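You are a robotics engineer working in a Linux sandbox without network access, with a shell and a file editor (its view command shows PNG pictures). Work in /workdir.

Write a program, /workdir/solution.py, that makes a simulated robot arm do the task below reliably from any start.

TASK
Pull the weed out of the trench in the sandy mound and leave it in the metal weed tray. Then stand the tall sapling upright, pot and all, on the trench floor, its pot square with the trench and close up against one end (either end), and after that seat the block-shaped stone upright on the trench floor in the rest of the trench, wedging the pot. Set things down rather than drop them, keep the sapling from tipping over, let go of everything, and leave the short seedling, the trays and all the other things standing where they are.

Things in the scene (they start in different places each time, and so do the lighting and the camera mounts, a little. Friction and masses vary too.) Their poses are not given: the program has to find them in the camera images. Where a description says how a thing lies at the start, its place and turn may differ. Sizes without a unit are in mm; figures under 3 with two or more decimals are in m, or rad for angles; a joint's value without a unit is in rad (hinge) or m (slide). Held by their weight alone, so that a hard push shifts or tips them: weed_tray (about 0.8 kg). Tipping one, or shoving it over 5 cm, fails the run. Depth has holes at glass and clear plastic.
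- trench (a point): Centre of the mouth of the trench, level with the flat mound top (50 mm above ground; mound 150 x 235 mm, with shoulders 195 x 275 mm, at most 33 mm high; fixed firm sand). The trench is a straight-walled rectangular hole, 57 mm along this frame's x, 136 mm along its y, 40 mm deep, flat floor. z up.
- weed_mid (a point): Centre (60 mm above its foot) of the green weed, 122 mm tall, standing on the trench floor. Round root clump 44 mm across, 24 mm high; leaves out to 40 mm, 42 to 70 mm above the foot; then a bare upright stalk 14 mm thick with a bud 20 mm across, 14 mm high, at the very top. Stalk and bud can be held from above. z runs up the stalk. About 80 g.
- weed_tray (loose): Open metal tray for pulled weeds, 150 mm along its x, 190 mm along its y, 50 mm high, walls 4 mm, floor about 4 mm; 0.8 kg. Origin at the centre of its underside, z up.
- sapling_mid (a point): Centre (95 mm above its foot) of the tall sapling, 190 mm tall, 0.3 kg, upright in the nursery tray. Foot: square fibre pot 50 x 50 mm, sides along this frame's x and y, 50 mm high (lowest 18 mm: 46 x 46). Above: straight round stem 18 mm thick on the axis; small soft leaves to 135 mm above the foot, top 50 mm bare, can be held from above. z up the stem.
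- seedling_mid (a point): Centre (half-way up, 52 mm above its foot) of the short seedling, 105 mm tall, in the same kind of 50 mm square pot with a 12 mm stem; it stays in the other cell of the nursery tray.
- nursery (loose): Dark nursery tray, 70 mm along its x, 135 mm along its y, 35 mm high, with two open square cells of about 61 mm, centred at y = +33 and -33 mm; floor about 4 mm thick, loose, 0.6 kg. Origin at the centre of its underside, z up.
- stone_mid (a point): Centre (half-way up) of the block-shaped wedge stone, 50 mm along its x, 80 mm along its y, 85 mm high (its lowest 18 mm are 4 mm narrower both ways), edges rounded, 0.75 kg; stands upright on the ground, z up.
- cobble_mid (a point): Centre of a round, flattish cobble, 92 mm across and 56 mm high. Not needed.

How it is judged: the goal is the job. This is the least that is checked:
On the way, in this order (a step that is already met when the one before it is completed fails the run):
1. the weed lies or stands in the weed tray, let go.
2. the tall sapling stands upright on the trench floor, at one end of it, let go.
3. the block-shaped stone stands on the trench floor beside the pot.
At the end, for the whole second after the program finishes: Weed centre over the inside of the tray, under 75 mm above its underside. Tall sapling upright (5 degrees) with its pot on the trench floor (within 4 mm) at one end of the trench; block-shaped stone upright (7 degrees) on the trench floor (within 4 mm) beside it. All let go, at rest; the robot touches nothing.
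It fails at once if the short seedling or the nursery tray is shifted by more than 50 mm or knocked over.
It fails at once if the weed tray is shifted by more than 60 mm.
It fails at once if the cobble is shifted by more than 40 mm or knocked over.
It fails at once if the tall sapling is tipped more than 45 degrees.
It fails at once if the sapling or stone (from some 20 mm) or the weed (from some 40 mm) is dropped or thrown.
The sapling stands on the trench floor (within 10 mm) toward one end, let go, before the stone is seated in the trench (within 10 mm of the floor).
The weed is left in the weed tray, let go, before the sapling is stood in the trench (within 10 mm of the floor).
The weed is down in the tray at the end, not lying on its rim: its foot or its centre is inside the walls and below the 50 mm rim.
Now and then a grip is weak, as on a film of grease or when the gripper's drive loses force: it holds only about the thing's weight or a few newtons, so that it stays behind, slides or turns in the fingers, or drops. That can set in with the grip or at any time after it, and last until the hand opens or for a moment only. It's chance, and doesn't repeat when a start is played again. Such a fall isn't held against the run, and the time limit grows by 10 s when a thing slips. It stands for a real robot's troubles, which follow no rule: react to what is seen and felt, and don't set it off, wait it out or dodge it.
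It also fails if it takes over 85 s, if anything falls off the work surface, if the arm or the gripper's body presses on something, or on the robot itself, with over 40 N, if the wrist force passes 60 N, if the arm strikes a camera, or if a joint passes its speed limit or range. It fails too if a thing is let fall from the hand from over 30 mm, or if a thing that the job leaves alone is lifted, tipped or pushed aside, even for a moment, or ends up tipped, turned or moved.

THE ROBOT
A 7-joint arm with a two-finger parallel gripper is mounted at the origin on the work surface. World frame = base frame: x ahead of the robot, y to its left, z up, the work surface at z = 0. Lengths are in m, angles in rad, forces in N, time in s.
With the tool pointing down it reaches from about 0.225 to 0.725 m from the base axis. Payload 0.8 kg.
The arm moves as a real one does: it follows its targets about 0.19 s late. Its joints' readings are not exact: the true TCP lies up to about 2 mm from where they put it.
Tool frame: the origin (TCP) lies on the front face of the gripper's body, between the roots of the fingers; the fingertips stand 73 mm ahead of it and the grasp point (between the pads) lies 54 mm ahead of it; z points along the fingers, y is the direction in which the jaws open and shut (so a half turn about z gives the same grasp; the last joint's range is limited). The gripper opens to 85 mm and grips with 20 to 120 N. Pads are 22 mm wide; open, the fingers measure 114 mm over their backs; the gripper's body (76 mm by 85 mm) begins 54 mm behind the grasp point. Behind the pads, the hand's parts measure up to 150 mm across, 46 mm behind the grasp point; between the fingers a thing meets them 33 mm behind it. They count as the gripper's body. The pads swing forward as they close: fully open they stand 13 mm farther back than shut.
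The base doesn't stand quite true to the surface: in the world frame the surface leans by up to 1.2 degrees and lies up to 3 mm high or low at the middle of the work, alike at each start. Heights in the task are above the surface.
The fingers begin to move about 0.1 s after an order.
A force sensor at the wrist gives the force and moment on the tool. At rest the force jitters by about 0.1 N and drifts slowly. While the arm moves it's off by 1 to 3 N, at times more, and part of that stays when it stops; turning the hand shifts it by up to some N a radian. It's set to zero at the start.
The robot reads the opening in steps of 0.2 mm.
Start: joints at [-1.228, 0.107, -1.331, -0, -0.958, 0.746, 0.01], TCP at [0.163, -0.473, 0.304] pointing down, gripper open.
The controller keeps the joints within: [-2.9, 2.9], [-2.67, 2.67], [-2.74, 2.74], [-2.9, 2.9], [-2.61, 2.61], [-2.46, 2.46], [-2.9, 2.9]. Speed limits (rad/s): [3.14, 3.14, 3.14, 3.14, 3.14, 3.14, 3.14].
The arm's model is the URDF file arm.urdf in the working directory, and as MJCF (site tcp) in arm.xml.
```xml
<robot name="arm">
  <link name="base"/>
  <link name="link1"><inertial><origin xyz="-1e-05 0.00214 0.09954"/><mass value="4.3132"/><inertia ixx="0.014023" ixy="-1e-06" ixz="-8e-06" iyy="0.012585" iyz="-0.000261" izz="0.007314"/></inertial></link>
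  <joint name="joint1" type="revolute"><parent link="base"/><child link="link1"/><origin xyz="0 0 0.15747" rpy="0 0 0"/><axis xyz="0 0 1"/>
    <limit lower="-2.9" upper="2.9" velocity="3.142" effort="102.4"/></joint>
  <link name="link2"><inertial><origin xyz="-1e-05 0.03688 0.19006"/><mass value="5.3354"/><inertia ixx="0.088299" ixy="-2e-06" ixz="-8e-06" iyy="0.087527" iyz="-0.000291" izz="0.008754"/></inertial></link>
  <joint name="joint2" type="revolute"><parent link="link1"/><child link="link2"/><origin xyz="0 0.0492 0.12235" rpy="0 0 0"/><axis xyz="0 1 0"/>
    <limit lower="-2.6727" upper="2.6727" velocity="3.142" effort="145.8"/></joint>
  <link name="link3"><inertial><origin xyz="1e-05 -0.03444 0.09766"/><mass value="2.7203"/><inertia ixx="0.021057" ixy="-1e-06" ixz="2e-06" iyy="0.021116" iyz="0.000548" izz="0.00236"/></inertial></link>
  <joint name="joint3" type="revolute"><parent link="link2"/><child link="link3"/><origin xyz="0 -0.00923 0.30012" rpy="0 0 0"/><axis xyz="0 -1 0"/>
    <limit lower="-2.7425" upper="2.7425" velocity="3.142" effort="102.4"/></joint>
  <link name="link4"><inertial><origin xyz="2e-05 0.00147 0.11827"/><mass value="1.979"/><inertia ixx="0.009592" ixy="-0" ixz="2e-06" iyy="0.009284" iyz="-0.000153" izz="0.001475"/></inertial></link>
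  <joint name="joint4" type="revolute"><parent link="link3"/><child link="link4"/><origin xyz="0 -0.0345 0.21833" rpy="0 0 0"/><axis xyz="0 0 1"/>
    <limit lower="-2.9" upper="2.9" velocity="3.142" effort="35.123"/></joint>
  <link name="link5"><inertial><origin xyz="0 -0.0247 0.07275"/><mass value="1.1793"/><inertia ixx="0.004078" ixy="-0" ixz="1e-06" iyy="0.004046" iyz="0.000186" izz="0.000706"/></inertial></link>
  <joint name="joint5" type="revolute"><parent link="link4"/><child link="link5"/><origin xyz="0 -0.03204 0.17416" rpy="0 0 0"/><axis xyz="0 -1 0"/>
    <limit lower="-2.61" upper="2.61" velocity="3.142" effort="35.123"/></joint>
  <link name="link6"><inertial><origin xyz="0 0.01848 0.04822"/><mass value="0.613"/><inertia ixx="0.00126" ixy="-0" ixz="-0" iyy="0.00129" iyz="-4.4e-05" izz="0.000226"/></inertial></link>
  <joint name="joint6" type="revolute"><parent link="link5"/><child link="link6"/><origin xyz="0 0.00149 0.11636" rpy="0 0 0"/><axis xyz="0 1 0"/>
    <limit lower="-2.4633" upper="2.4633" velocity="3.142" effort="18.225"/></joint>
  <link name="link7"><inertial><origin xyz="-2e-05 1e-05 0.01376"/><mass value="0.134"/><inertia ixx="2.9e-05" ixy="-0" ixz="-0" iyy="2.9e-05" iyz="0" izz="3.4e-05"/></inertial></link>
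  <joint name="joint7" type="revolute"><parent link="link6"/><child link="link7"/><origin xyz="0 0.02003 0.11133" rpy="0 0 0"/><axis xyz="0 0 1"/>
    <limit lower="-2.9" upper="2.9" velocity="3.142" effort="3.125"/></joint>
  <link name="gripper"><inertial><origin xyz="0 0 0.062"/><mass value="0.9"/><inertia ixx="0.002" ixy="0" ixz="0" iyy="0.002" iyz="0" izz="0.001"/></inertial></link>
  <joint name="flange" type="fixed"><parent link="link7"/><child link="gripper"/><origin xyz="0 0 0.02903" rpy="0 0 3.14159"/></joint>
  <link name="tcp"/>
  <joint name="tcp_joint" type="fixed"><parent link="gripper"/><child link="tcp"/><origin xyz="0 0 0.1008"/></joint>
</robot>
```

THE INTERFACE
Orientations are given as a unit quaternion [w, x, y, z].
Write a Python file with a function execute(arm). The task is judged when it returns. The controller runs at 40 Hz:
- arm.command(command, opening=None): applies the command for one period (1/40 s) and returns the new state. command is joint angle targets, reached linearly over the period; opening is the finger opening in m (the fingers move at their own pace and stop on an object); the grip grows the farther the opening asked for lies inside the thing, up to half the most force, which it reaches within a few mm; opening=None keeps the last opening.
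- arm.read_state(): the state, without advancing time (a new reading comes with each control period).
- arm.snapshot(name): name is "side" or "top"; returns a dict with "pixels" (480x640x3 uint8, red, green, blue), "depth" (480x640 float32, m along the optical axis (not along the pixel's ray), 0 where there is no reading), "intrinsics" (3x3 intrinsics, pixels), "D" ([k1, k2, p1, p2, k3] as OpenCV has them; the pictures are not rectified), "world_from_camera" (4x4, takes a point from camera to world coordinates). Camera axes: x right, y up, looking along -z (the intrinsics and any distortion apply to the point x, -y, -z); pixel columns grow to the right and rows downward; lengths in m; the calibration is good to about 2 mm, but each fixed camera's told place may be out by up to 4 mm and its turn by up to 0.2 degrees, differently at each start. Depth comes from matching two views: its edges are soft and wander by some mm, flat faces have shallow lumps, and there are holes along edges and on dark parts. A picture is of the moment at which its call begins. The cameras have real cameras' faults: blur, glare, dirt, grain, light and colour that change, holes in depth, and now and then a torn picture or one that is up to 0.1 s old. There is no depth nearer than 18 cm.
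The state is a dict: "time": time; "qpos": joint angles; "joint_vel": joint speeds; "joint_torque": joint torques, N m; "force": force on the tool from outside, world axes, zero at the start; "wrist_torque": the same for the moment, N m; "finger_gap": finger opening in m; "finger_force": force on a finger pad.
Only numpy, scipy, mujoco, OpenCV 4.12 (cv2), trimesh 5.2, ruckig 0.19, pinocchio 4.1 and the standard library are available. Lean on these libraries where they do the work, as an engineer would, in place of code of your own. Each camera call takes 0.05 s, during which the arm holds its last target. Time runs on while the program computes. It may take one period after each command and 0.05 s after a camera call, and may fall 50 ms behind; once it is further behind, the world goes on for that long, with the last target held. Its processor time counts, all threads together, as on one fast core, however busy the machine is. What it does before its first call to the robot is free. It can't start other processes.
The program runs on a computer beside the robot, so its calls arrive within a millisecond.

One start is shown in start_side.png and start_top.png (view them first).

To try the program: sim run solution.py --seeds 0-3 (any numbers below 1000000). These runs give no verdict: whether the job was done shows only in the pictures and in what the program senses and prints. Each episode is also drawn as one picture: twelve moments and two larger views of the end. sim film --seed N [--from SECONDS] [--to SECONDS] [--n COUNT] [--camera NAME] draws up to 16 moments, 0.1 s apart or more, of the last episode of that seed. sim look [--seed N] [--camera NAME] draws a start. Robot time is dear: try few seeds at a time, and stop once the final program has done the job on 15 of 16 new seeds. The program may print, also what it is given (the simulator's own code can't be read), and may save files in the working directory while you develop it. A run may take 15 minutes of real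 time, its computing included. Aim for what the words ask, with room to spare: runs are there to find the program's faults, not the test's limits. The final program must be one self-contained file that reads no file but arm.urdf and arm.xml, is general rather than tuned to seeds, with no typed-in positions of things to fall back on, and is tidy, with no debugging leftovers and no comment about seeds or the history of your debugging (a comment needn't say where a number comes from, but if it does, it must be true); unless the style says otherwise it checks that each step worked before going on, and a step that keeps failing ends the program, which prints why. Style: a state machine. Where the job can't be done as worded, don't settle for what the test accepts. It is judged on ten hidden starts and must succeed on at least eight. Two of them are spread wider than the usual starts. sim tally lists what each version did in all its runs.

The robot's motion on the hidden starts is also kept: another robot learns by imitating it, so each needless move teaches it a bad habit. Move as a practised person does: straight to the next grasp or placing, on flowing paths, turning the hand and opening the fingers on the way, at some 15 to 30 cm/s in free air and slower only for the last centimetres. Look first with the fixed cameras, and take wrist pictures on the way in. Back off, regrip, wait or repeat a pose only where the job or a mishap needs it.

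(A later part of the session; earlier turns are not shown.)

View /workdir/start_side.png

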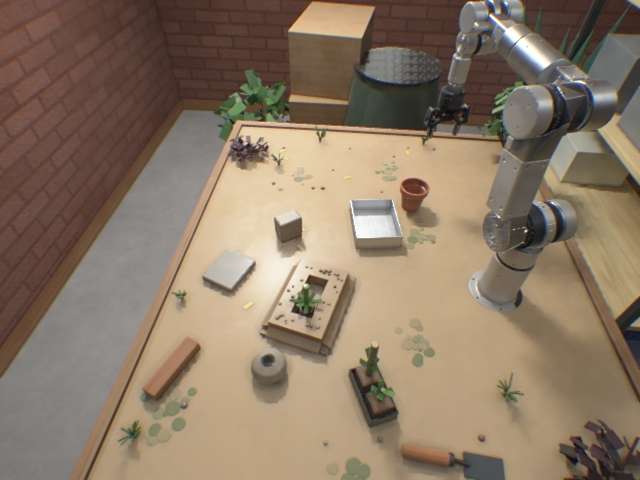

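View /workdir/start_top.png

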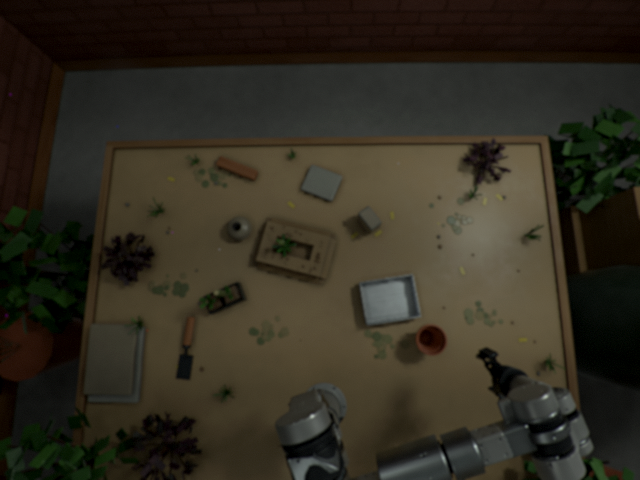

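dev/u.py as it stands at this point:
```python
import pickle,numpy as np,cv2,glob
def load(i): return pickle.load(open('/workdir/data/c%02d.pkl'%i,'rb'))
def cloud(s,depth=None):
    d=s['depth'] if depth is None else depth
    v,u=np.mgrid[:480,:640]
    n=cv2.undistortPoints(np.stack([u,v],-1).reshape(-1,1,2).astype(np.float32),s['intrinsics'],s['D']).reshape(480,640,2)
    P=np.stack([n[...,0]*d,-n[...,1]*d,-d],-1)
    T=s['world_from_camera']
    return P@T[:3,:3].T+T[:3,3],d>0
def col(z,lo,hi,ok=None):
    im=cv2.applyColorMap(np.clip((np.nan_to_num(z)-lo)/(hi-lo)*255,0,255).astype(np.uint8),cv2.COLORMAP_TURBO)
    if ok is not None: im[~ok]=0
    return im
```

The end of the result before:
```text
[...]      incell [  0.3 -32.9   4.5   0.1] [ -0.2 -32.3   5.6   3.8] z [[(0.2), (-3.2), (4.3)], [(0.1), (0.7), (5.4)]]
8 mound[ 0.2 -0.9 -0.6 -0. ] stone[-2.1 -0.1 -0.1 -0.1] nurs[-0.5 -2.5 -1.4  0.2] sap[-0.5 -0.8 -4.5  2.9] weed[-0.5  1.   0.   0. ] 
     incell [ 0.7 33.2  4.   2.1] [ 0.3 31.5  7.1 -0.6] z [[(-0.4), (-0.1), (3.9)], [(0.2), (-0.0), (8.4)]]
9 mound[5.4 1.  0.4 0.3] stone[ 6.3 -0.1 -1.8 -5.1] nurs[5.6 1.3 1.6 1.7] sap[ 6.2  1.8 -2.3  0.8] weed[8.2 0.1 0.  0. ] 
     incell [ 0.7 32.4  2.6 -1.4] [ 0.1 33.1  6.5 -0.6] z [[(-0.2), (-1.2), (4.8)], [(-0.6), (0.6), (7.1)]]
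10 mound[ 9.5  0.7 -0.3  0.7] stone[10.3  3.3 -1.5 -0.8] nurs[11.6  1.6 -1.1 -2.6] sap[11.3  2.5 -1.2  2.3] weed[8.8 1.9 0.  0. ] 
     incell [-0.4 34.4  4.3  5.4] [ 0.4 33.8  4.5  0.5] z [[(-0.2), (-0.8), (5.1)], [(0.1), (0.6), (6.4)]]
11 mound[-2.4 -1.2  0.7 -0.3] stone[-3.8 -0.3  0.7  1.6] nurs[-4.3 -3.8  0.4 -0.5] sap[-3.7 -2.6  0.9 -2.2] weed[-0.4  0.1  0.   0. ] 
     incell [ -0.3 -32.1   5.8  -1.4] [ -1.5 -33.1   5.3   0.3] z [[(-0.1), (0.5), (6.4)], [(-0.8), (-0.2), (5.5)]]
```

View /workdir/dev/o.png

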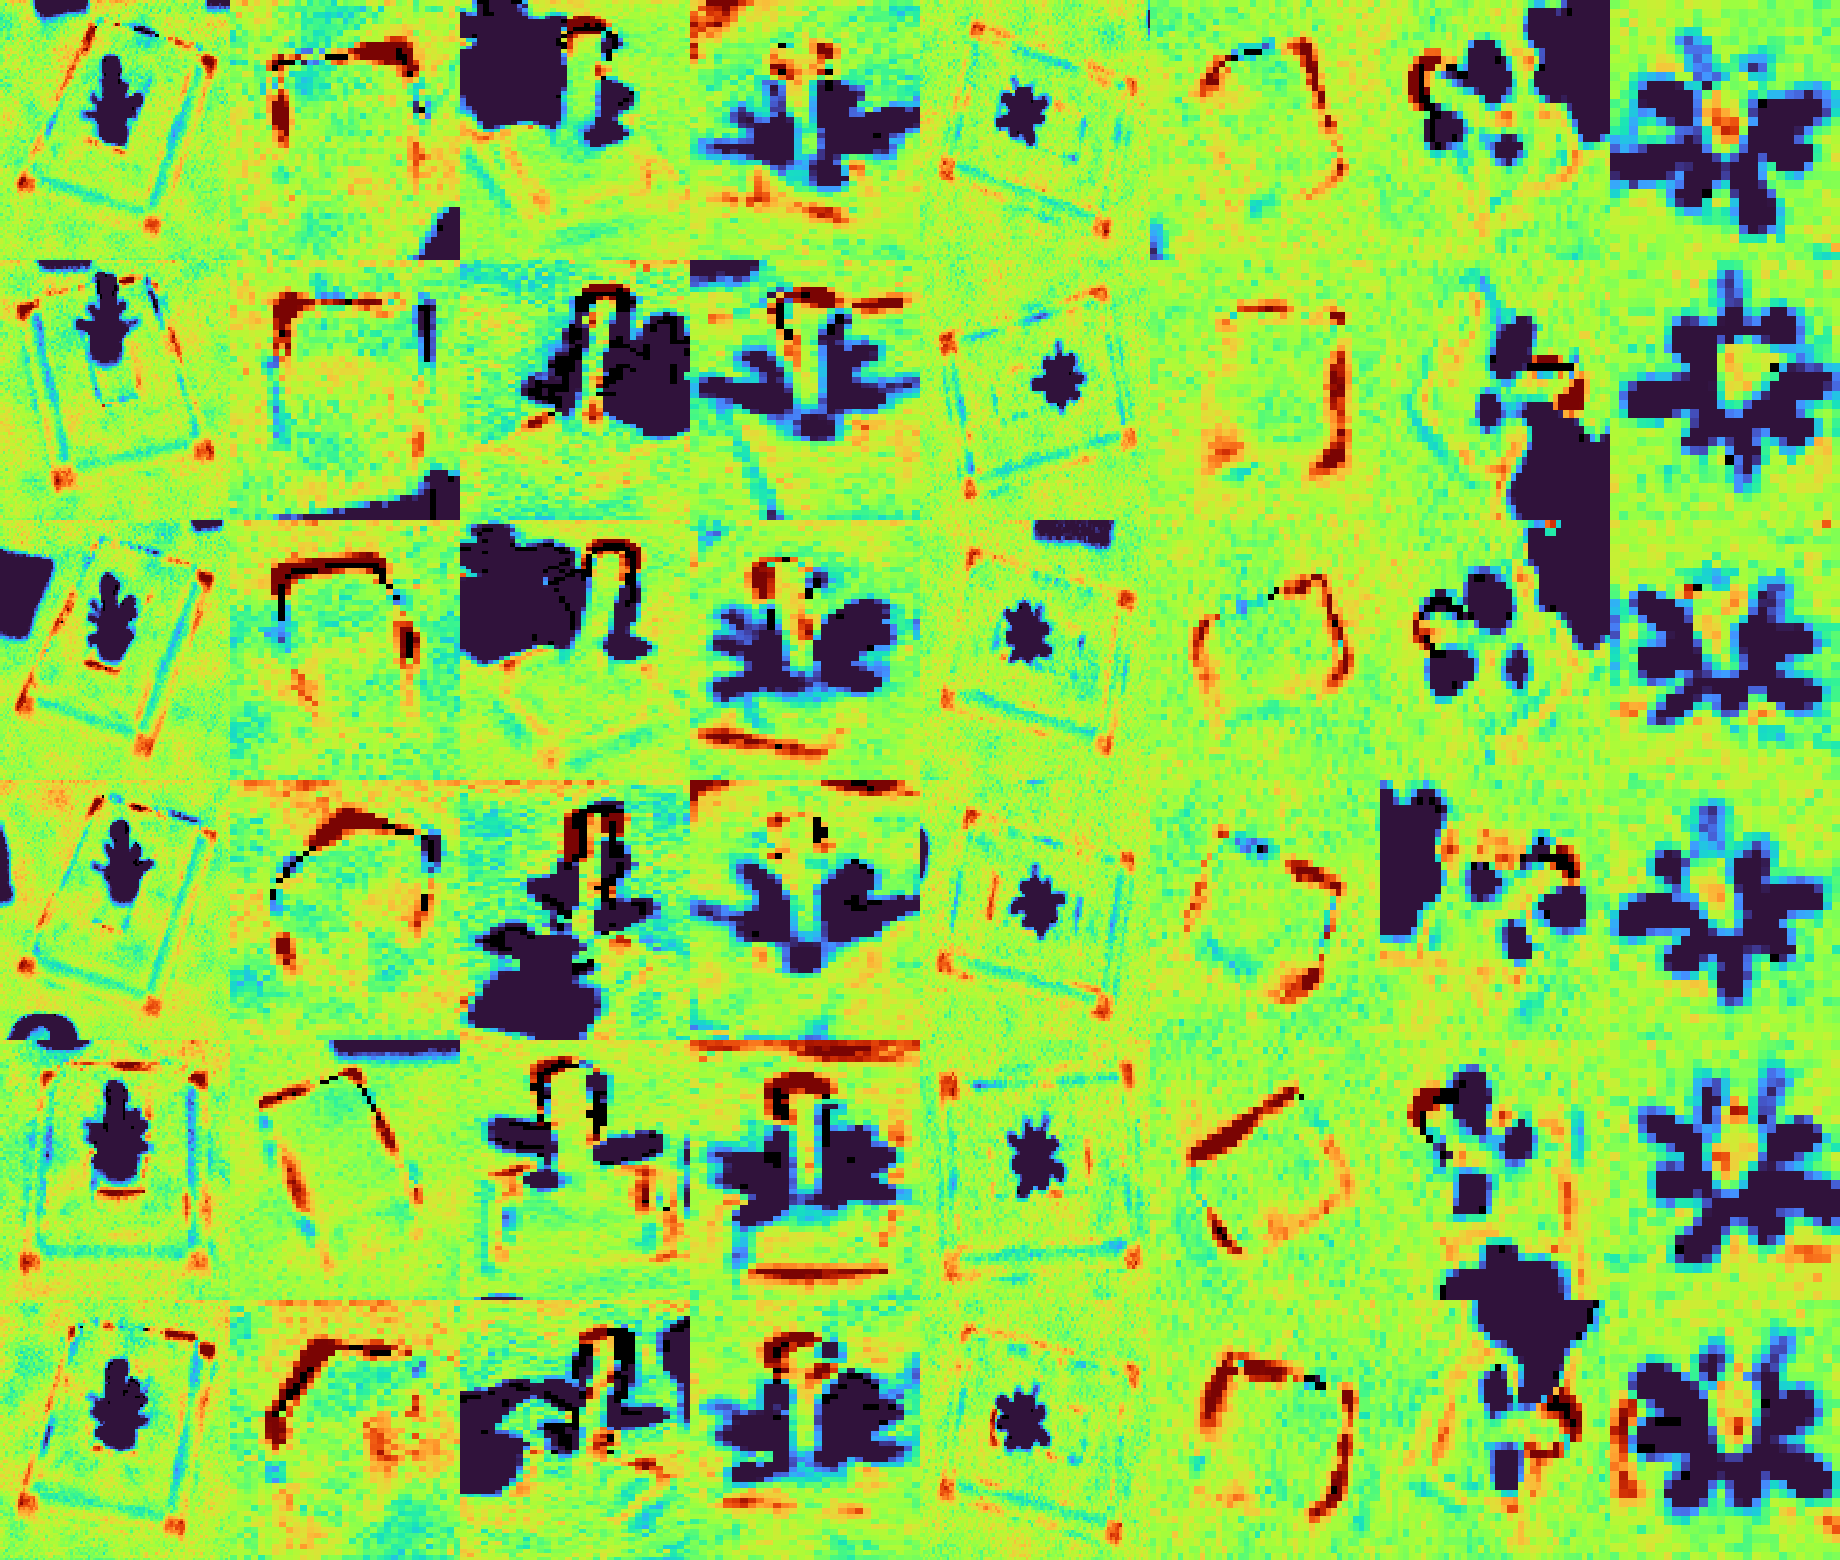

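```bash
cd /workdir; cat > solution.py <<'E'
"""Weed a trench, plant a sapling at one end of it and wedge the pot with a stone.

Things are found by fitting their known shapes to the depth pictures. All poses are in the
ground frame: the base frame levelled to the measured work surface. The hand frame has its
origin at the grasp point, y along the jaws' travel and z from the fingers toward the wrist.
"""
import os
from dataclasses import dataclass
from itertools import product

import cv2
import mujoco
import numpy as np
from scipy.spatial.transform import Rotation

cv2.setNumThreads(1)

MM = 1e-3
DT = 1 / 40
UP = np.array([0.0, 0.0, 1.0])


class Mishap(Exception):
    """A step went wrong; `resume` is the state that can put it right, if there is one."""

    def __init__(self, why, resume=None):
        super().__init__(why)
        self.resume = resume


# ---------------------------------------------------------------- geometry

def rot(vector):
    return cv2.Rodrigues(np.asarray(vector, float))[0]


def rotvec(R):
    return Rotation.from_matrix(R).as_rotvec()


def frame(position, R=np.eye(3)):
    T = np.eye(4)
    T[:3, :3], T[:3, 3] = R, position
    return T


def upright(position, yaw=0.0):
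    return frame(position, rot(yaw * UP))


def moved(T, shift):
    return frame(T[:3, 3] + shift, T[:3, :3])


def apply(T, points):
    return np.asarray(points) @ T[:3, :3].T + T[:3, 3]


inverse = np.linalg.inv
norm = np.linalg.norm


def wrap(angle, period=2 * np.pi):
    return (angle + period / 2) % period - period / 2


def yaw_of(T):
    return np.arctan2(-T[0, 1], T[1, 1])


def lean_of(T):
    return np.arccos(np.clip(T[2, 2], -1, 1))


def bearing(T):
    return np.arctan2(T[1, 3], T[0, 3])


def mean_pose(poses):
    return frame(np.mean([T[:3, 3] for T in poses], 0),
                 Rotation.from_matrix([T[:3, :3] for T in poses]).mean().as_matrix())


def smoothstep(u):
    u = np.clip(u, 0, 1)
    return u * u * (3 - 2 * u)


# ---------------------------------------------------------------- shapes (sizes in mm, origin at the foot)

def box(sx, sy, z0, z1, x=0.0, y=0.0):
    return "box", np.array([x - sx / 2, y - sy / 2, z0]) * MM, np.array([x + sx / 2, y + sy / 2, z1]) * MM


def rod(diameter, z0, z1):
    return ("rod",) + box(diameter, diameter, z0, z1)[1:]


def corners(shape):
    return np.array([c for _, lo, hi in shape for c in product(*zip(lo, hi))])


MOUND_TOP, TRENCH_FLOOR, TRENCH_LENGTH, TRAY_FLOOR = 50 * MM, 10 * MM, 136 * MM, 4 * MM
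POT_SIZE, STONE_LENGTH, FOOT_HEIGHT = 50 * MM, 80 * MM, 18 * MM
SIDES = (-1, 1)

MOUND = ([box(46.5, 235, 0, 50, x=s * 51.75) for s in SIDES] + [box(150, 49.5, 0, 50, y=s * 92.75) for s in SIDES]
         + [box(22.5, 235, 0, 22, x=s * 86.25) for s in SIDES] + [box(150, 20, 0, 22, y=s * 127.5) for s in SIDES]
         + [box(195, 275, 0, 10)])
TRAY = ([box(4, 190, 0, 50, x=s * 73) for s in SIDES] + [box(150, 4, 0, 50, y=s * 93) for s in SIDES]
        + [box(150, 190, 0, 4)])
NURSERY = ([box(4.5, 135, 0, 35, x=s * 32.75) for s in SIDES] + [box(70, 4, 0, 35, y=y) for y in (-65.5, 0, 65.5)]
           + [box(70, 135, 0, 4)])
FULL_NURSERY = NURSERY + [box(50, 50, 0, 54, y=s * 33) for s in SIDES]
HAND = [box(36, 100, -19, 46), box(76, 150, 46, 160)]


@dataclass
class Thing:
    name: str
    shape: list
    grip_height: float      # of the grasp point above the foot
    grip_width: float
    symmetry: int           # turns about its z that look alike
    pose: np.ndarray = None


def make_things():
    return (Thing("weed", [rod(44, 0, 24), rod(14, 24, 108), rod(20, 108, 122)], 106 * MM, 20 * MM, 8),
            Thing("sapling", [box(46, 46, 0, 18), box(50, 50, 18, 50), rod(18, 50, 190)], 165 * MM, 18 * MM, 4),
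            Thing("stone", [box(46, 76, 0, 18), box(49, 79, 18, 85)], 66 * MM, 50 * MM, 2))


# ---------------------------------------------------------------- seeing

def cast(shape, T, origin, rays):
    """Depth at which each ray (3 x n) meets the shape at pose T; 9 m where it misses."""
    o = ((origin - T[:3, 3]) @ T[:3, :3]).astype(np.float32)
    d = T[:3, :3].T.astype(np.float32) @ rays
    slope = 1 / np.where(np.abs(d) < 1e-7, np.float32(1e-7), d)
    depth = np.full(d.shape[1], 9, np.float32)
    for kind, lo, hi in shape:
        a, b = ((side - o).astype(np.float32)[:, None] * slope for side in (lo, hi))
        near, far = np.minimum(a, b).max(0), np.maximum(a, b).min(0)
        if kind == "rod":
            run = d[0] ** 2 + d[1] ** 2 + 1e-12
            mid = -(o[0] * d[0] + o[1] * d[1]) / run
            half = (np.float32(hi[0]) ** 2 - (o[0] + mid * d[0]) ** 2 - (o[1] + mid * d[1]) ** 2) / run
            half = np.sign(half) * np.sqrt(np.abs(half))
            near, far = np.maximum(near, mid - half), np.minimum(far, mid + half)
        depth = np.where(near < far, np.minimum(depth, near), depth)
    return depth


class Camera:
    """A fixed depth camera, with its latest picture."""

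    def __init__(self, arm, name):
        self.arm, self.name = arm, name
        shot = self.look(3)
        self.K, self.D, self.pose = shot["intrinsics"], shot["D"], shot["world_from_camera"]
        pixels = np.mgrid[:640:4, :480:4].T.astype(np.float32) + 1.5
        xy = cv2.undistortPoints(pixels.reshape(-1, 1, 2), self.K, self.D).reshape(pixels.shape)
        xy = cv2.resize(xy, (640, 480))
        self.rays = np.dstack([xy[..., 0], -xy[..., 1], -np.ones((480, 640), np.float32)])
        self.ground = self.find_ground()
        self.pose = inverse(self.ground) @ self.pose

    def look(self, count):
        """Take the median of up to three pictures, leaving out their holes."""
        shots = [self.arm.snapshot(self.name) for _ in range(count)]
        depths = [s["depth"] for s in shots]
        total, seen = sum(depths), sum((d > 0).astype(np.float32) for d in depths)
        self.depth = total / np.maximum(seen, 1)
        if count == 3:
            self.depth = np.where(seen == 3, total - np.maximum.reduce(depths) - np.minimum.reduce(depths), self.depth)
        return shots[0]

    def points(self, stride=1):
        """The picture as points, without those smeared across big steps in depth."""
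        step = cv2.morphologyEx(self.depth, cv2.MORPH_GRADIENT, np.ones((3, 3)))
        good = np.flatnonzero((self.depth > 0) & (step < 0.06))[::stride]
        return apply(self.pose.astype(np.float32), self.rays.reshape(-1, 3)[good] * self.depth.reshape(-1, 1)[good])

    def find_ground(self):
        P = self.points(7)
        P = P[in_reach(P) & (P[:, 0] > 0.1) & (np.abs(P[:, 1]) < 0.5)]
        A, plane = np.c_[P[:, :2], np.ones(len(P))], np.zeros(3)
        for tolerance in (0.02, 0.01, 0.006, 0.005):
            near = np.abs(A @ plane - P[:, 2]) < tolerance
            plane = np.linalg.lstsq(A[near], P[near, 2], rcond=None)[0]
        return frame(plane[2] * UP, rot([plane[1], -plane[0], 0]))

    def fit(self, shape, T, free="xyzw", around=(), rounds=6):
        """Move the shape from pose T until its rendered depth agrees with the picture.

        `free` names what may change: x, y, z, the leans u and v, the yaw w. `around` lists
        (shape, pose) of the surroundings. Returns the pose and the share of the shape's
        pixels that agree with the picture.
        """
        extent = corners(shape)
        local = apply(inverse(self.pose) @ T, extent) * [1, -1, -1]
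        uv = cv2.projectPoints(local, np.zeros(3), np.zeros(3), self.K, self.D)[0][:, 0]
        u0, v0 = np.clip(uv.min(0) - 6, 0, [630, 470]).astype(int)
        u1, v1 = np.clip(uv.max(0) + 7, [10, 10], [640, 480]).astype(int)
        seen = self.depth[v0:v1, u0:u1]
        h, w = seen.shape
        origin = self.pose[:3, 3]
        fine = cv2.resize(self.rays[v0:v1, u0:u1], (2 * w, 2 * h))
        rays = self.pose[:3, :3].astype(np.float32) @ fine.reshape(-1, 3).T
        backdrop = np.float32(-origin[2]) / rays[2]
        for other in around:
            backdrop = np.minimum(backdrop, cast(*other, origin, rays))

        def soften(depth):
            small = cv2.resize(depth.reshape(2 * h, 2 * w), (w, h), interpolation=cv2.INTER_AREA)
            return cv2.GaussianBlur(small, (0, 0), 0.85)

        def render(T):
            return soften(np.minimum(backdrop, cast(shape, T, origin, rays)))

        def nudged(T, d):
            return frame(T[:3, 3] + d[:3], rot(d[3:]) @ T[:3, :3])

        size = np.ptp(apply(T, extent), axis=0)
        steps = np.diag(1.5 * MM * np.r_[1, 1, 1, 1.5 / size[2], 1.5 / size[2], 2 / size[:2].max()])
        steps = steps[["xyzuvw".index(c) for c in free]]
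        for i in range(rounds):
            model = render(T)
            error = (seen - model).ravel()
            if i % 2 == 0:
                J = np.stack([(render(nudged(T, d)) - render(nudged(T, -d))).ravel() / 2 for d in steps], 1)
            noise = (3 * MM + 0.5 * np.hypot(*np.gradient(model)).ravel()) * (2 if i < rounds - 3 else 1)
            weight = (seen.ravel() > 0) / noise ** 2 / (1 + (error / noise / 2) ** 2) ** 2
            change = np.linalg.solve(J.T @ (J * weight[:, None]) + 0.05 * np.eye(len(free)), J.T @ (weight * error))
            T = nudged(T, np.clip(1.2 * change, -4, 4) @ steps)
        model = render(T)
        own = (soften(backdrop) - model > 0.012) & (seen > 0) & (seen > model - 0.015)
        agrees = np.abs(seen - model) < 6 * MM + 0.5 * np.hypot(*np.gradient(model))
        return T, (agrees & own).sum() / max(own.sum(), 20)


def in_reach(P):
    radius = np.hypot(P[..., 0], P[..., 1])
    return (radius > 0.2) & (radius < 0.76)


class HeightMap:
    """The heights of what stands in front of the robot, for finding things and for clearing them."""

    CELL = 5 * MM
    XY = np.stack(np.mgrid[0:170, -135:135], -1) * CELL

    def __init__(self, cameras):
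        self.z = np.full(self.XY.shape[:2], -1, np.float32)
        for camera in cameras:
            P = camera.points()
            P = P[(P[:, 2] > -0.02) & (P[:, 2] < 0.21)]
            cell = np.round((P[:, :2] - self.XY[0, 0]) / self.CELL).astype(int)
            inside = ((cell >= 0) & (cell < self.z.shape)).all(1)
            np.maximum.at(self.z, tuple(cell[inside].T), P[inside, 2])
        self.z = np.maximum(np.where(self.z < -0.5, cv2.medianBlur(self.z, 3), self.z), 0)

    def tops(self, shape, T, xy):
        local = (xy - T[:2, 3]) @ T[:2, :2]
        z = np.zeros(xy.shape[:2], np.float32)
        for _, lo, hi in shape:
            covered = ((local > lo[:2] - 3 * MM) & (local < hi[:2] + 3 * MM)).all(-1)
            z[covered] = np.maximum(z[covered], hi[2] + T[2, 3])
        return z

    def find(self, name, shape, ceiling, worst):
        """The place and yaw at which the shape best matches the map cut off at `ceiling`."""
        half = corners(shape).max(0)[:2] + 12 * MM
        n = int(norm(half) / self.CELL) + 1
        window = np.stack(np.mgrid[-n:n + 1, -n:n + 1], -1) * self.CELL
        z = np.minimum(self.z, np.float32(ceiling))
        barred = ~in_reach(self.XY)
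        found = []
        for yaw in np.radians(np.arange(-90, 90, 10)):
            T = upright([0, 0, 0], yaw)
            mask = (np.abs(window @ T[:2, :2]) < half).all(-1).astype(np.float32)
            model = np.minimum(self.tops(shape, T, window), np.float32(ceiling))
            misfit = 1 + (cv2.filter2D(z * z, -1, mask) - 2 * cv2.filter2D(z, -1, model)) / (model ** 2).sum()
            misfit[barred] = np.inf
            best = np.unravel_index(misfit.argmin(), misfit.shape)
            found.append((misfit[best], upright([*self.XY[best], 0], yaw)))
        misfit, T = min(found, key=lambda f: f[0])
        if misfit > worst:
            raise Mishap(f"cannot find the {name}", "survey")
        return T

    def near(self, T, radius):
        return norm(self.XY - T[:2, 3], axis=-1) < radius

    def peak(self, name, T, radius, low, high):
        """The middle of what rises to between `low` and `high` near T."""
        cells = self.XY[self.near(T, radius) & (self.z > low) & (self.z < high)]
        if not len(cells):
            raise Mishap(f"cannot find the {name}", "survey")
        return np.median(cells, 0)

    def add(self, shape, T):
        self.z = np.maximum(self.z, self.tops(shape, T, self.XY))

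    def cut(self, T, radius, height):
        cells = self.near(T, radius)
        self.z[cells] = np.minimum(self.z[cells], height)

    def clear_heights(self, shape, places, turns):
        """How high the origin of the shape must be to pass over each place, turned as given."""
        lo, hi = places.min(0) - 0.2, places.max(0) + 0.2
        cells = (self.z > 12 * MM) & ((self.XY > lo) & (self.XY < hi)).all(-1)
        xy, z = self.XY[cells], self.z[cells]
        parts = corners(shape).reshape(len(shape), 8, 3)
        heights = []
        for place, R in zip(places, turns):
            heading = rot(yaw_of(R) * UP)
            x, y = ((xy - place) @ heading[:2, :2]).T
            turned = parts @ R.T @ heading
            heights.append(max(z[(x > a[0]) & (x < b[0]) & (y > a[1]) & (y < b[1])].max(initial=0) - a[2]
                               for a, b in zip(turned.min(1) - 12 * MM, turned.max(1) + 12 * MM)))
        return np.array(heights)


# ---------------------------------------------------------------- moving

CRUISE, ACCELERATION, TURN_RATE = 0.28, 0.9, 1.6
TOOL_FROM_HAND = frame([0, 0, 54 * MM], np.diag([-1.0, 1.0, -1.0]))


def bend(a, b, c):
    u = np.linspace(0, 1, 16)[:, None]
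    return (1 - u) ** 2 * a + 2 * u * (1 - u) * b + u ** 2 * c


def arch(start, end, rise, fall):
    """A path that leaves `start` upward and comes down on `end`, with both corners rounded."""
    a, b = start + rise * UP, end + fall * UP
    share = [min(0.5, 2.5 * leg / max(norm(b - a), 1e-6)) for leg in (rise, fall)]
    return np.vstack([bend(start, a, a + share[0] * (b - a)), bend(b + share[1] * (a - b), b, end)])


def arc_lengths(points):
    return np.r_[0, np.cumsum(norm(np.diff(points, axis=0), axis=1))]


def turning(start, end, u):
    """Orientations a share u of the way from start to end, swinging round with the arm."""
    swing = bearing(end) - bearing(start)
    spin = swing + wrap(yaw_of(end) - bearing(end)) - wrap(yaw_of(start) - bearing(start))
    tilts = [rotvec(rot(-yaw_of(T) * UP) @ T[:3, :3]) for T in (start, end)]
    u = np.asarray(u)[:, None]
    return (Rotation.from_rotvec((yaw_of(start) + spin * u) * UP)
            * Rotation.from_rotvec(tilts[0] * (1 - u) + tilts[1] * u))


def pace(points, shares, start, end, end_speed=0.0):
    """Hand poses, one a period, along the points: fast in the open and gentle near both ends."""
    knots = arc_lengths(points) + 1e-9 * np.arange(len(points))
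    s = np.linspace(0, knots[-1], max(int(knots[-1] / (2 * MM)), 8))
    P = np.stack([np.interp(s, knots, c) for c in points.T], 1)
    share = np.interp(s, knots, shares)
    turns = turning(start, end, share)
    ds = s[1]
    turn_step = np.r_[(turns[1:] * turns[:-1].inv()).magnitude(), 0]
    curvature = norm(np.gradient(np.gradient(P, ds, axis=0), ds, axis=0), axis=1)
    speed = np.minimum.reduce([np.full(len(s), CRUISE), np.sqrt(1.5 * ACCELERATION / (curvature + 1e-6)),
                               TURN_RATE * ds / (turn_step + 1e-9),
                               0.05 + 4 * s, max(end_speed, 0.04) + 4 * (s[-1] - s)])
    speed[0], speed[-1] = 0, end_speed
    for order in (range(len(s)), range(len(s) - 1, -1, -1)):
        for i, j in zip(order, order[1:]):
            speed[j] = min(speed[j], np.sqrt(speed[i] ** 2 + 2 * ACCELERATION * ds))
    t = np.r_[0, np.cumsum(2 * ds / (speed[1:] + speed[:-1]))]
    ticks = np.linspace(0, t[-1], int(t[-1] / DT) + 2)[1:]
    places = np.stack([np.interp(ticks, t, c) for c in P.T], 1)
    return [frame(p, R) for p, R in zip(places, turning(start, end, np.interp(ticks, t, share)).as_matrix())]


def route(heights, shape, start, end, rise=0.03, end_speed=0.0):
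    """The shortest arch from one hand pose to another that keeps `shape` clear of the height map."""
    a, b = start[:3, 3], end[:3, 3]
    u = np.linspace(0, 1, 25)

    def turned(u):
        return smoothstep(u / 0.9)

    clear = heights.clear_heights(shape, a[:2] + u[:, None] * (b - a)[:2], turning(start, end, turned(u)).as_matrix())
    free_a, free_b = np.r_[a[:2], max(a[2], clear[0])], np.r_[b[:2], max(b[2], clear[-1])]
    span = norm((b - a)[:2])
    if span < 0.03:
        top = max(clear.max(), a[2], b[2])
        points = np.vstack([a, arch(np.r_[a[:2], top], np.r_[b[:2], top], 0.004, 0.004), b])
        along = np.r_[0, np.linspace(0, 1, len(points) - 2), 1]
        return pace(points, turned(along), start, end, end_speed)
    legs = np.array([0, 0.015, 0.03, 0.05, 0.075, 0.1, 0.14, 0.2])
    for up, down in sorted(product(rise + legs, 0.03 + legs), key=lambda p: sum(p) + 0.1 * abs(p[0] - p[1])):
        points = np.vstack([a, arch(free_a, free_b, up, down), b])
        along = norm(points[:, :2] - a[:2], axis=1) / span
        if (np.interp(u, along, points[:, 2]) >= clear - 2 * MM)[1:-1].all():
            break
    return pace(points, turned(along), start, end, end_speed)


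class Hand:
    """The arm, driven by hand poses in the ground frame."""

    POSTURE_WEIGHT = np.array([0, 1, 1, 3, 1, 1, 0.0])
    MAX_JOINT_STEP = 2.4 * DT

    def __init__(self, arm, model):
        self.arm, self.model, self.data = arm, model, mujoco.MjData(model)
        self.state = arm.read_state()
        self.q = self.state["qpos"].copy()
        self.posture = self.q.copy()
        self.ground = np.eye(4)
        self.opening = None

    def forward(self, q):
        self.data.qpos[:] = q
        mujoco.mj_kinematics(self.model, self.data)
        return frame(self.data.site_xpos[0], self.data.site_xmat[0].reshape(3, 3))

    def solve(self, T, q, rounds=3):
        """Joint angles for hand pose T near q, with the spare joint spent on keeping the posture."""
        goal = self.ground @ T @ inverse(TOOL_FROM_HAND)
        J = np.zeros((6, 7))
        for _ in range(rounds):
            tool = self.forward(q)
            mujoco.mj_comPos(self.model, self.data)
            mujoco.mj_jacSite(self.model, self.data, J[:3], J[3:], 0)
            error = np.r_[goal[:3, 3] - tool[:3, 3], rotvec(goal[:3, :3] @ tool[:3, :3].T)]
            pull = 0.05 * self.POSTURE_WEIGHT * (self.posture - q)
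            step = pull + J.T @ np.linalg.solve(J @ J.T + 1e-5 * np.eye(6), error - J @ pull)
            q = q + step * min(1, 0.3 / (np.abs(step).max() + 1e-9))
            q = np.clip(q, self.model.jnt_range[:, 0] + 0.05, self.model.jnt_range[:, 1] - 0.05)
        return q

    def pose_at(self, q):
        return inverse(self.ground) @ self.forward(q) @ TOOL_FROM_HAND

    @property
    def pose(self):
        return self.pose_at(self.state["qpos"])

    @property
    def target(self):
        return self.pose_at(self.q)

    @property
    def gap(self):
        return self.state["finger_gap"]

    @property
    def wrench(self):
        return np.r_[self.state["force"], self.state["wrist_torque"]]

    def hold(self):
        self.state = self.arm.command(self.q, self.opening)

    def step(self, T):
        """Go to pose T in one period, or in as many as the joints' speeds need."""
        goal = self.solve(T, self.q)
        for self.q in np.linspace(self.q, goal, int(np.abs(goal - self.q).max() / self.MAX_JOINT_STEP) + 2)[1:]:
            self.hold()

    def follow(self, poses, watch=None):
        for T in poses:
            self.step(T)
            if watch:
                watch()

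    def wait(self, done, limit):
        for _ in range(int(limit / DT)):
            self.hold()
            if done():
                return True
        return False

    def settle(self, tolerance):
        self.wait(lambda: norm((self.pose - self.target)[:3, 3]) < tolerance, 0.8)

    def shift(self, by, watch=None):
        start = self.target
        end = moved(start, by)
        self.follow(pace(np.array([start[:3, 3], end[:3, 3]]), [0, 1], start, end), watch)


# ---------------------------------------------------------------- the job

class Job:
    """The state machine: each state is a method that returns the name of the next."""

    MAX_REPEATS = 4
    HOVER = 14 * MM         # of a carried thing's foot above the mound, where it is lined up

    def __init__(self, arm, model):
        self.arm = arm
        self.hand = Hand(arm, model)
        self.weed, self.sapling, self.stone = make_things()
        self.thing = self.weed
        self.grip = None    # the held thing's pose in the hand frame

    def run(self):
        state, mishaps = "survey", {}
        while state != "done":
            try:
                state = getattr(self, state)()
            except Mishap as mishap:
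                key = state, self.thing.name
                mishaps[key] = mishaps.get(key, 0) + 1
                print(f"{self.hand.state['time']:.1f} s, {state}: {mishap}")
                if mishap.resume is None or mishaps[key] > self.MAX_REPEATS:
                    print(f"Giving up: {mishap}")
                    return
                state = mishap.resume
        print(f"Job done in {self.hand.state['time']:.1f} s")

    # ---- looking

    def survey(self):
        self.side, self.top = self.cameras = [Camera(self.arm, name) for name in ("side", "top")]
        self.hand.ground = mean_pose([c.ground for c in self.cameras])
        self.heights = heights = HeightMap(self.cameras)

        # Shift the two cameras so that they agree on where the mound is.
        rough = heights.find("mound", MOUND, 0.06, 0.4)
        mounds = [c.fit(MOUND, rough)[0] for c in self.cameras]
        self.mound = upright(np.mean([T[:3, 3] for T in mounds], 0) * [1, 1, 0], np.mean([yaw_of(T) for T in mounds]))
        for camera, T in zip(self.cameras, mounds):
            camera.pose = moved(camera.pose, (self.mound - T)[:3, 3])
        self.heights = heights = HeightMap(self.cameras)

        self.tray = self.measure(TRAY, heights.find("weed tray", TRAY, 0.05, 0.8), "xyw", rounds=4)
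        self.nursery = self.measure(FULL_NURSERY, heights.find("nursery", FULL_NURSERY, 0.06, 0.4), "xyw")
        self.stone.pose = self.measure(self.stone.shape, heights.find("stone", self.stone.shape, 0.12, 0.4), "xyw")
        place = heights.peak("weed", self.mound, 0.07, 0.10, 0.16)
        self.weed.pose = self.measure(self.weed.shape, upright([*place, TRENCH_FLOOR]), "xy", [(MOUND, self.mound)])
        place = heights.peak("sapling", self.nursery, 0.06, 0.15, 0.21)
        self.sapling.pose = self.measure(self.sapling.shape, upright([*place, TRAY_FLOOR], yaw_of(self.nursery)),
                                         "xy", [(NURSERY, self.nursery)])
        for shape, T in [(TRAY, self.tray)] + [(t.shape, t.pose) for t in (self.weed, self.sapling, self.stone)]:
            heights.add(shape, T)

        # The sapling goes to the end farther from the stone, out of the stone's way.
        self.to_end = self.mound[:3, 1] * np.sign(self.mound[:3, 1] @ (self.mound - self.stone.pose)[:3, 3])
        return "reach"

    def measure(self, shape, T, free, around=(), rounds=6):
        return mean_pose([c.fit(shape, T, free, around, rounds)[0] for c in self.cameras])

    def surroundings(self):
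        return [(MOUND, self.mound)] + ([(self.sapling.shape, self.sapling.pose)] if self.thing is self.stone else [])

    # ---- where things go

    def goal(self):
        """Where the current thing is to be lowered."""
        if self.thing is self.weed:
            return moved(self.tray, TRAY_FLOOR * UP)
        if self.thing is self.sapling:
            along = (TRENCH_LENGTH - POT_SIZE) / 2 - 4 * MM
        else:
            along = -POT_SIZE / 2
        return moved(self.mound, along * self.to_end + TRENCH_FLOOR * UP)

    def choose_grasp(self):
        """The grasp and the matching goal pose that ask for the least turning of the wrist."""
        thing, now = self.thing, self.hand.target

        def wrist(T):
            return wrap(yaw_of(T) - bearing(T))

        turns = [upright([0, 0, 0], 2 * np.pi * k / thing.symmetry) for k in range(thing.symmetry)]
        hold = upright([0, 0, thing.grip_height], np.pi / 2)
        options = []
        for a, b in product(turns, turns):
            grasp, place = thing.pose @ a @ hold, self.goal() @ b @ hold
            angles = np.array([wrist(now), wrist(grasp), wrist(place)])
            cost = np.abs(np.diff(angles)).sum() + 0.2 * np.abs(angles).sum() + 9 * (np.abs(angles).max() > 2.6)
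            options.append((cost, grasp, place @ inverse(grasp) @ thing.pose))
        return min(options, key=lambda o: o[0])[1:]

    def loaded_shape(self):
        load = apply(self.grip, corners(self.thing.shape))
        return HAND + [("box", load.min(0), load.max(0))]

    # ---- picking and carrying

    def reach(self):
        hand, thing = self.hand, self.thing
        grasp, self.place = self.choose_grasp()
        if thing is self.weed or hand.gap < thing.grip_width + 0.03:
            hand.opening = thing.grip_width + 0.03
        rise = 0.0 if hand.target[2, 3] > 0.22 else 0.03
        hand.follow(route(self.heights, HAND, hand.target, grasp, rise))
        hand.settle(5 * MM)
        return "close"

    def close(self):
        hand, thing = self.hand, self.thing
        hand.opening = 0.0
        hand.wait(lambda: hand.state["finger_force"] > 30 or hand.gap < 5 * MM, 1.2)
        if abs(hand.gap - thing.grip_width) > 8 * MM:
            raise Mishap(f"the fingers closed to {hand.gap / MM:.0f} mm on the {thing.name}")
        self.grip = inverse(hand.pose) @ thing.pose
        self.grip[1, 3] = 0
        self.heights.cut(thing.pose, 0.055 if thing is not self.sapling else 0.04,
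                         0 if thing is self.stone else thing.pose[2, 3] + 0.04)
        return "carry"

    def check_held(self):
        if self.hand.gap < self.thing.grip_width - 10 * MM:
            raise Mishap(f"the {self.thing.name} slipped out")

    def carry(self):
        hand = self.hand
        end = self.place @ inverse(self.grip)
        if self.thing is self.weed:
            path = route(self.heights, self.loaded_shape(), hand.target, moved(end, 12 * MM * UP), end_speed=0.04)
            hand.follow(path, self.check_held)
            return "set_down"
        end = moved(end, (MOUND_TOP - TRENCH_FLOOR + self.HOVER) * UP)
        hand.follow(route(self.heights, self.loaded_shape(), hand.target, end), self.check_held)
        return "line_up"

    def line_up(self):
        hand, thing = self.hand, self.thing
        hand.settle(1 * MM)
        self.side.look(2)
        hand.hold()
        expected = hand.pose @ self.grip
        seen, agreement = self.side.fit(thing.shape, expected, "xyz", self.surroundings())
        print(thing.name, (seen - expected)[:3, 3] / MM, agreement)
        self.grip = inverse(hand.pose) @ seen
        return "set_down"

    def set_down(self):
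        hand, thing = self.hand, self.thing
        goal = self.place @ inverse(self.grip)
        T = hand.target
        hand.hold()
        rest = hand.wrench
        lateral = np.zeros(3)
        while True:
            force = (hand.wrench - rest)[:3]
            above = (hand.pose - goal)[2, 3]
            if force[2] > 4 or above < -0.012:
                break
            ahead = (T - goal)[2, 3]
            speed = np.clip(0.012 + 3 * (ahead - 3 * MM), 0.012, 0.04)
            if thing is self.sapling and above < 0.02:
                lateral += DT * np.clip(0.005 * (2 + force @ self.to_end), -0.01, 0.01) * self.to_end
            off = (goal - T)[:3, 3] * [1, 1, 0] + lateral
            T = frame(T[:3, 3] + off * min(0.5, 0.04 * DT / (norm(off) + 1e-9)) - speed * DT * UP, goal[:3, :3])
            hand.step(T)
            self.check_held()
        print(thing.name, "down", above / MM, lateral / MM, force, hand.state["time"])
        hand.step(hand.pose)
        thing.pose = hand.pose @ self.grip
        return "release"

    def release(self):
        hand, thing = self.hand, self.thing
        hand.opening = thing.grip_width + 0.03
        self.heights.add(thing.shape, thing.pose)
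        hand.wait(lambda: hand.gap > thing.grip_width + 10 * MM, 1.0)
        if thing is self.stone:
            return "withdraw"
        self.thing = self.sapling if thing is self.weed else self.stone
        return "reach"

    def withdraw(self):
        self.hand.shift(0.07 * UP - 0.0 * self.to_end)
        self.hand.settle(2 * MM)
        return "inspect"

    def inspect(self):
        self.side.look(2)
        for thing in (self.weed, self.sapling, self.stone):
            T, a = self.side.fit(thing.shape, thing.pose, "xyzw", [(MOUND, self.mound), (TRAY, self.tray)])
            L = inverse(self.mound) @ T
            print(thing.name, L[:3, 3] / MM, np.degrees(yaw_of(L)), a)
        return "done"


def execute(arm):
    model = mujoco.MjModel.from_xml_path("arm.xml")
    Job(arm, model).run()
E
cat > dev/fake.py <<'E'
import sys;sys.path.insert(0,'/workdir')
from u import *
import solution as S, mujoco, time
np.set_printoptions(precision=2,suppress=True,linewidth=200)
class Arm:
    def __init__(s,d): s.d=d;s.st=dict(d['state']);s.k=0;s.Q=[]
    def read_state(s): return s.st
    def snapshot(s,n): s.k+=1;return s.d[n][s.k%4]
    def command(s,q,o=None):
        s.st=dict(s.st,qpos=np.array(q),time=s.st['time']+.025);s.Q.append(q);return s.st
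model=mujoco.MjModel.from_xml_path('/workdir/arm.xml')
if __name__=='__main__':
  ims=[]
  for i in range(12):
    a=Arm(load(i));j=S.Job(a,model);t=time.process_time();j.survey();t=time.process_time()-t
    ims.append(cv2.resize(col(j.heights.z,0,.2),None,fx=2.2,fy=2.2,interpolation=0))
    print(i,'%.2f'%t,j.hand.pose[:3,3],np.degrees(S.yaw_of(j.hand.pose)-S.bearing(j.hand.pose)).round(),j.weed.pose[:2,3],j.sapling.pose[:2,3],j.stone.pose[:2,3])
    j.reach();print('   ',a.st['time'],a.Q[-1],np.abs(np.diff(a.Q,axis=0)).max(0)*40)
  cv2.imwrite('dev/o.png',np.vstack([np.hstack(ims[i:i+3]) for i in range(0,12,3)]))
  for r in(.23,.3,.4,.5,.6,.68,.725):
    for z in(.07,.25):
        T=S.upright([r,0,z]);q=j.hand.solve(T,j.hand.q,200);print(r,z,q,(j.hand.pose_at(q)-T)[:3,3]*1e3)
E
OMP_NUM_THREADS=1 OPENBLAS_NUM_THREADS=1 python dev/fake.py
```

View /workdir/dev/o.png

```text
0 0.57 [ 0.16 -0.47  0.24] 180.0 [ 0.55 -0.07] [0.46 0.32] [ 0.65 -0.3 ]
    2.874999999999994 [-0.11  0.36 -1.35 -0.   -0.81  0.63 -0.11] [0.63 0.5  0.41 0.01 0.22 0.31 0.43]
Traceback (most recent call last):
  File "/workdir/dev/fake.py", line 15, in <module>
    a=Arm(load(i));j=S.Job(a,model);t=time.process_time();j.survey();t=time.process_time()-t
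                                                          ~~~~~~~~^^
  File "/workdir/solution.py", line 540, in survey
    place = heights.peak("sapling", self.nursery, 0.06, 0.15, 0.21)
  File "/workdir/solution.py", line 300, in peak
    raise Mishap(f"cannot find the {name}", "survey")
solution.Mishap: cannot find the sapling
```

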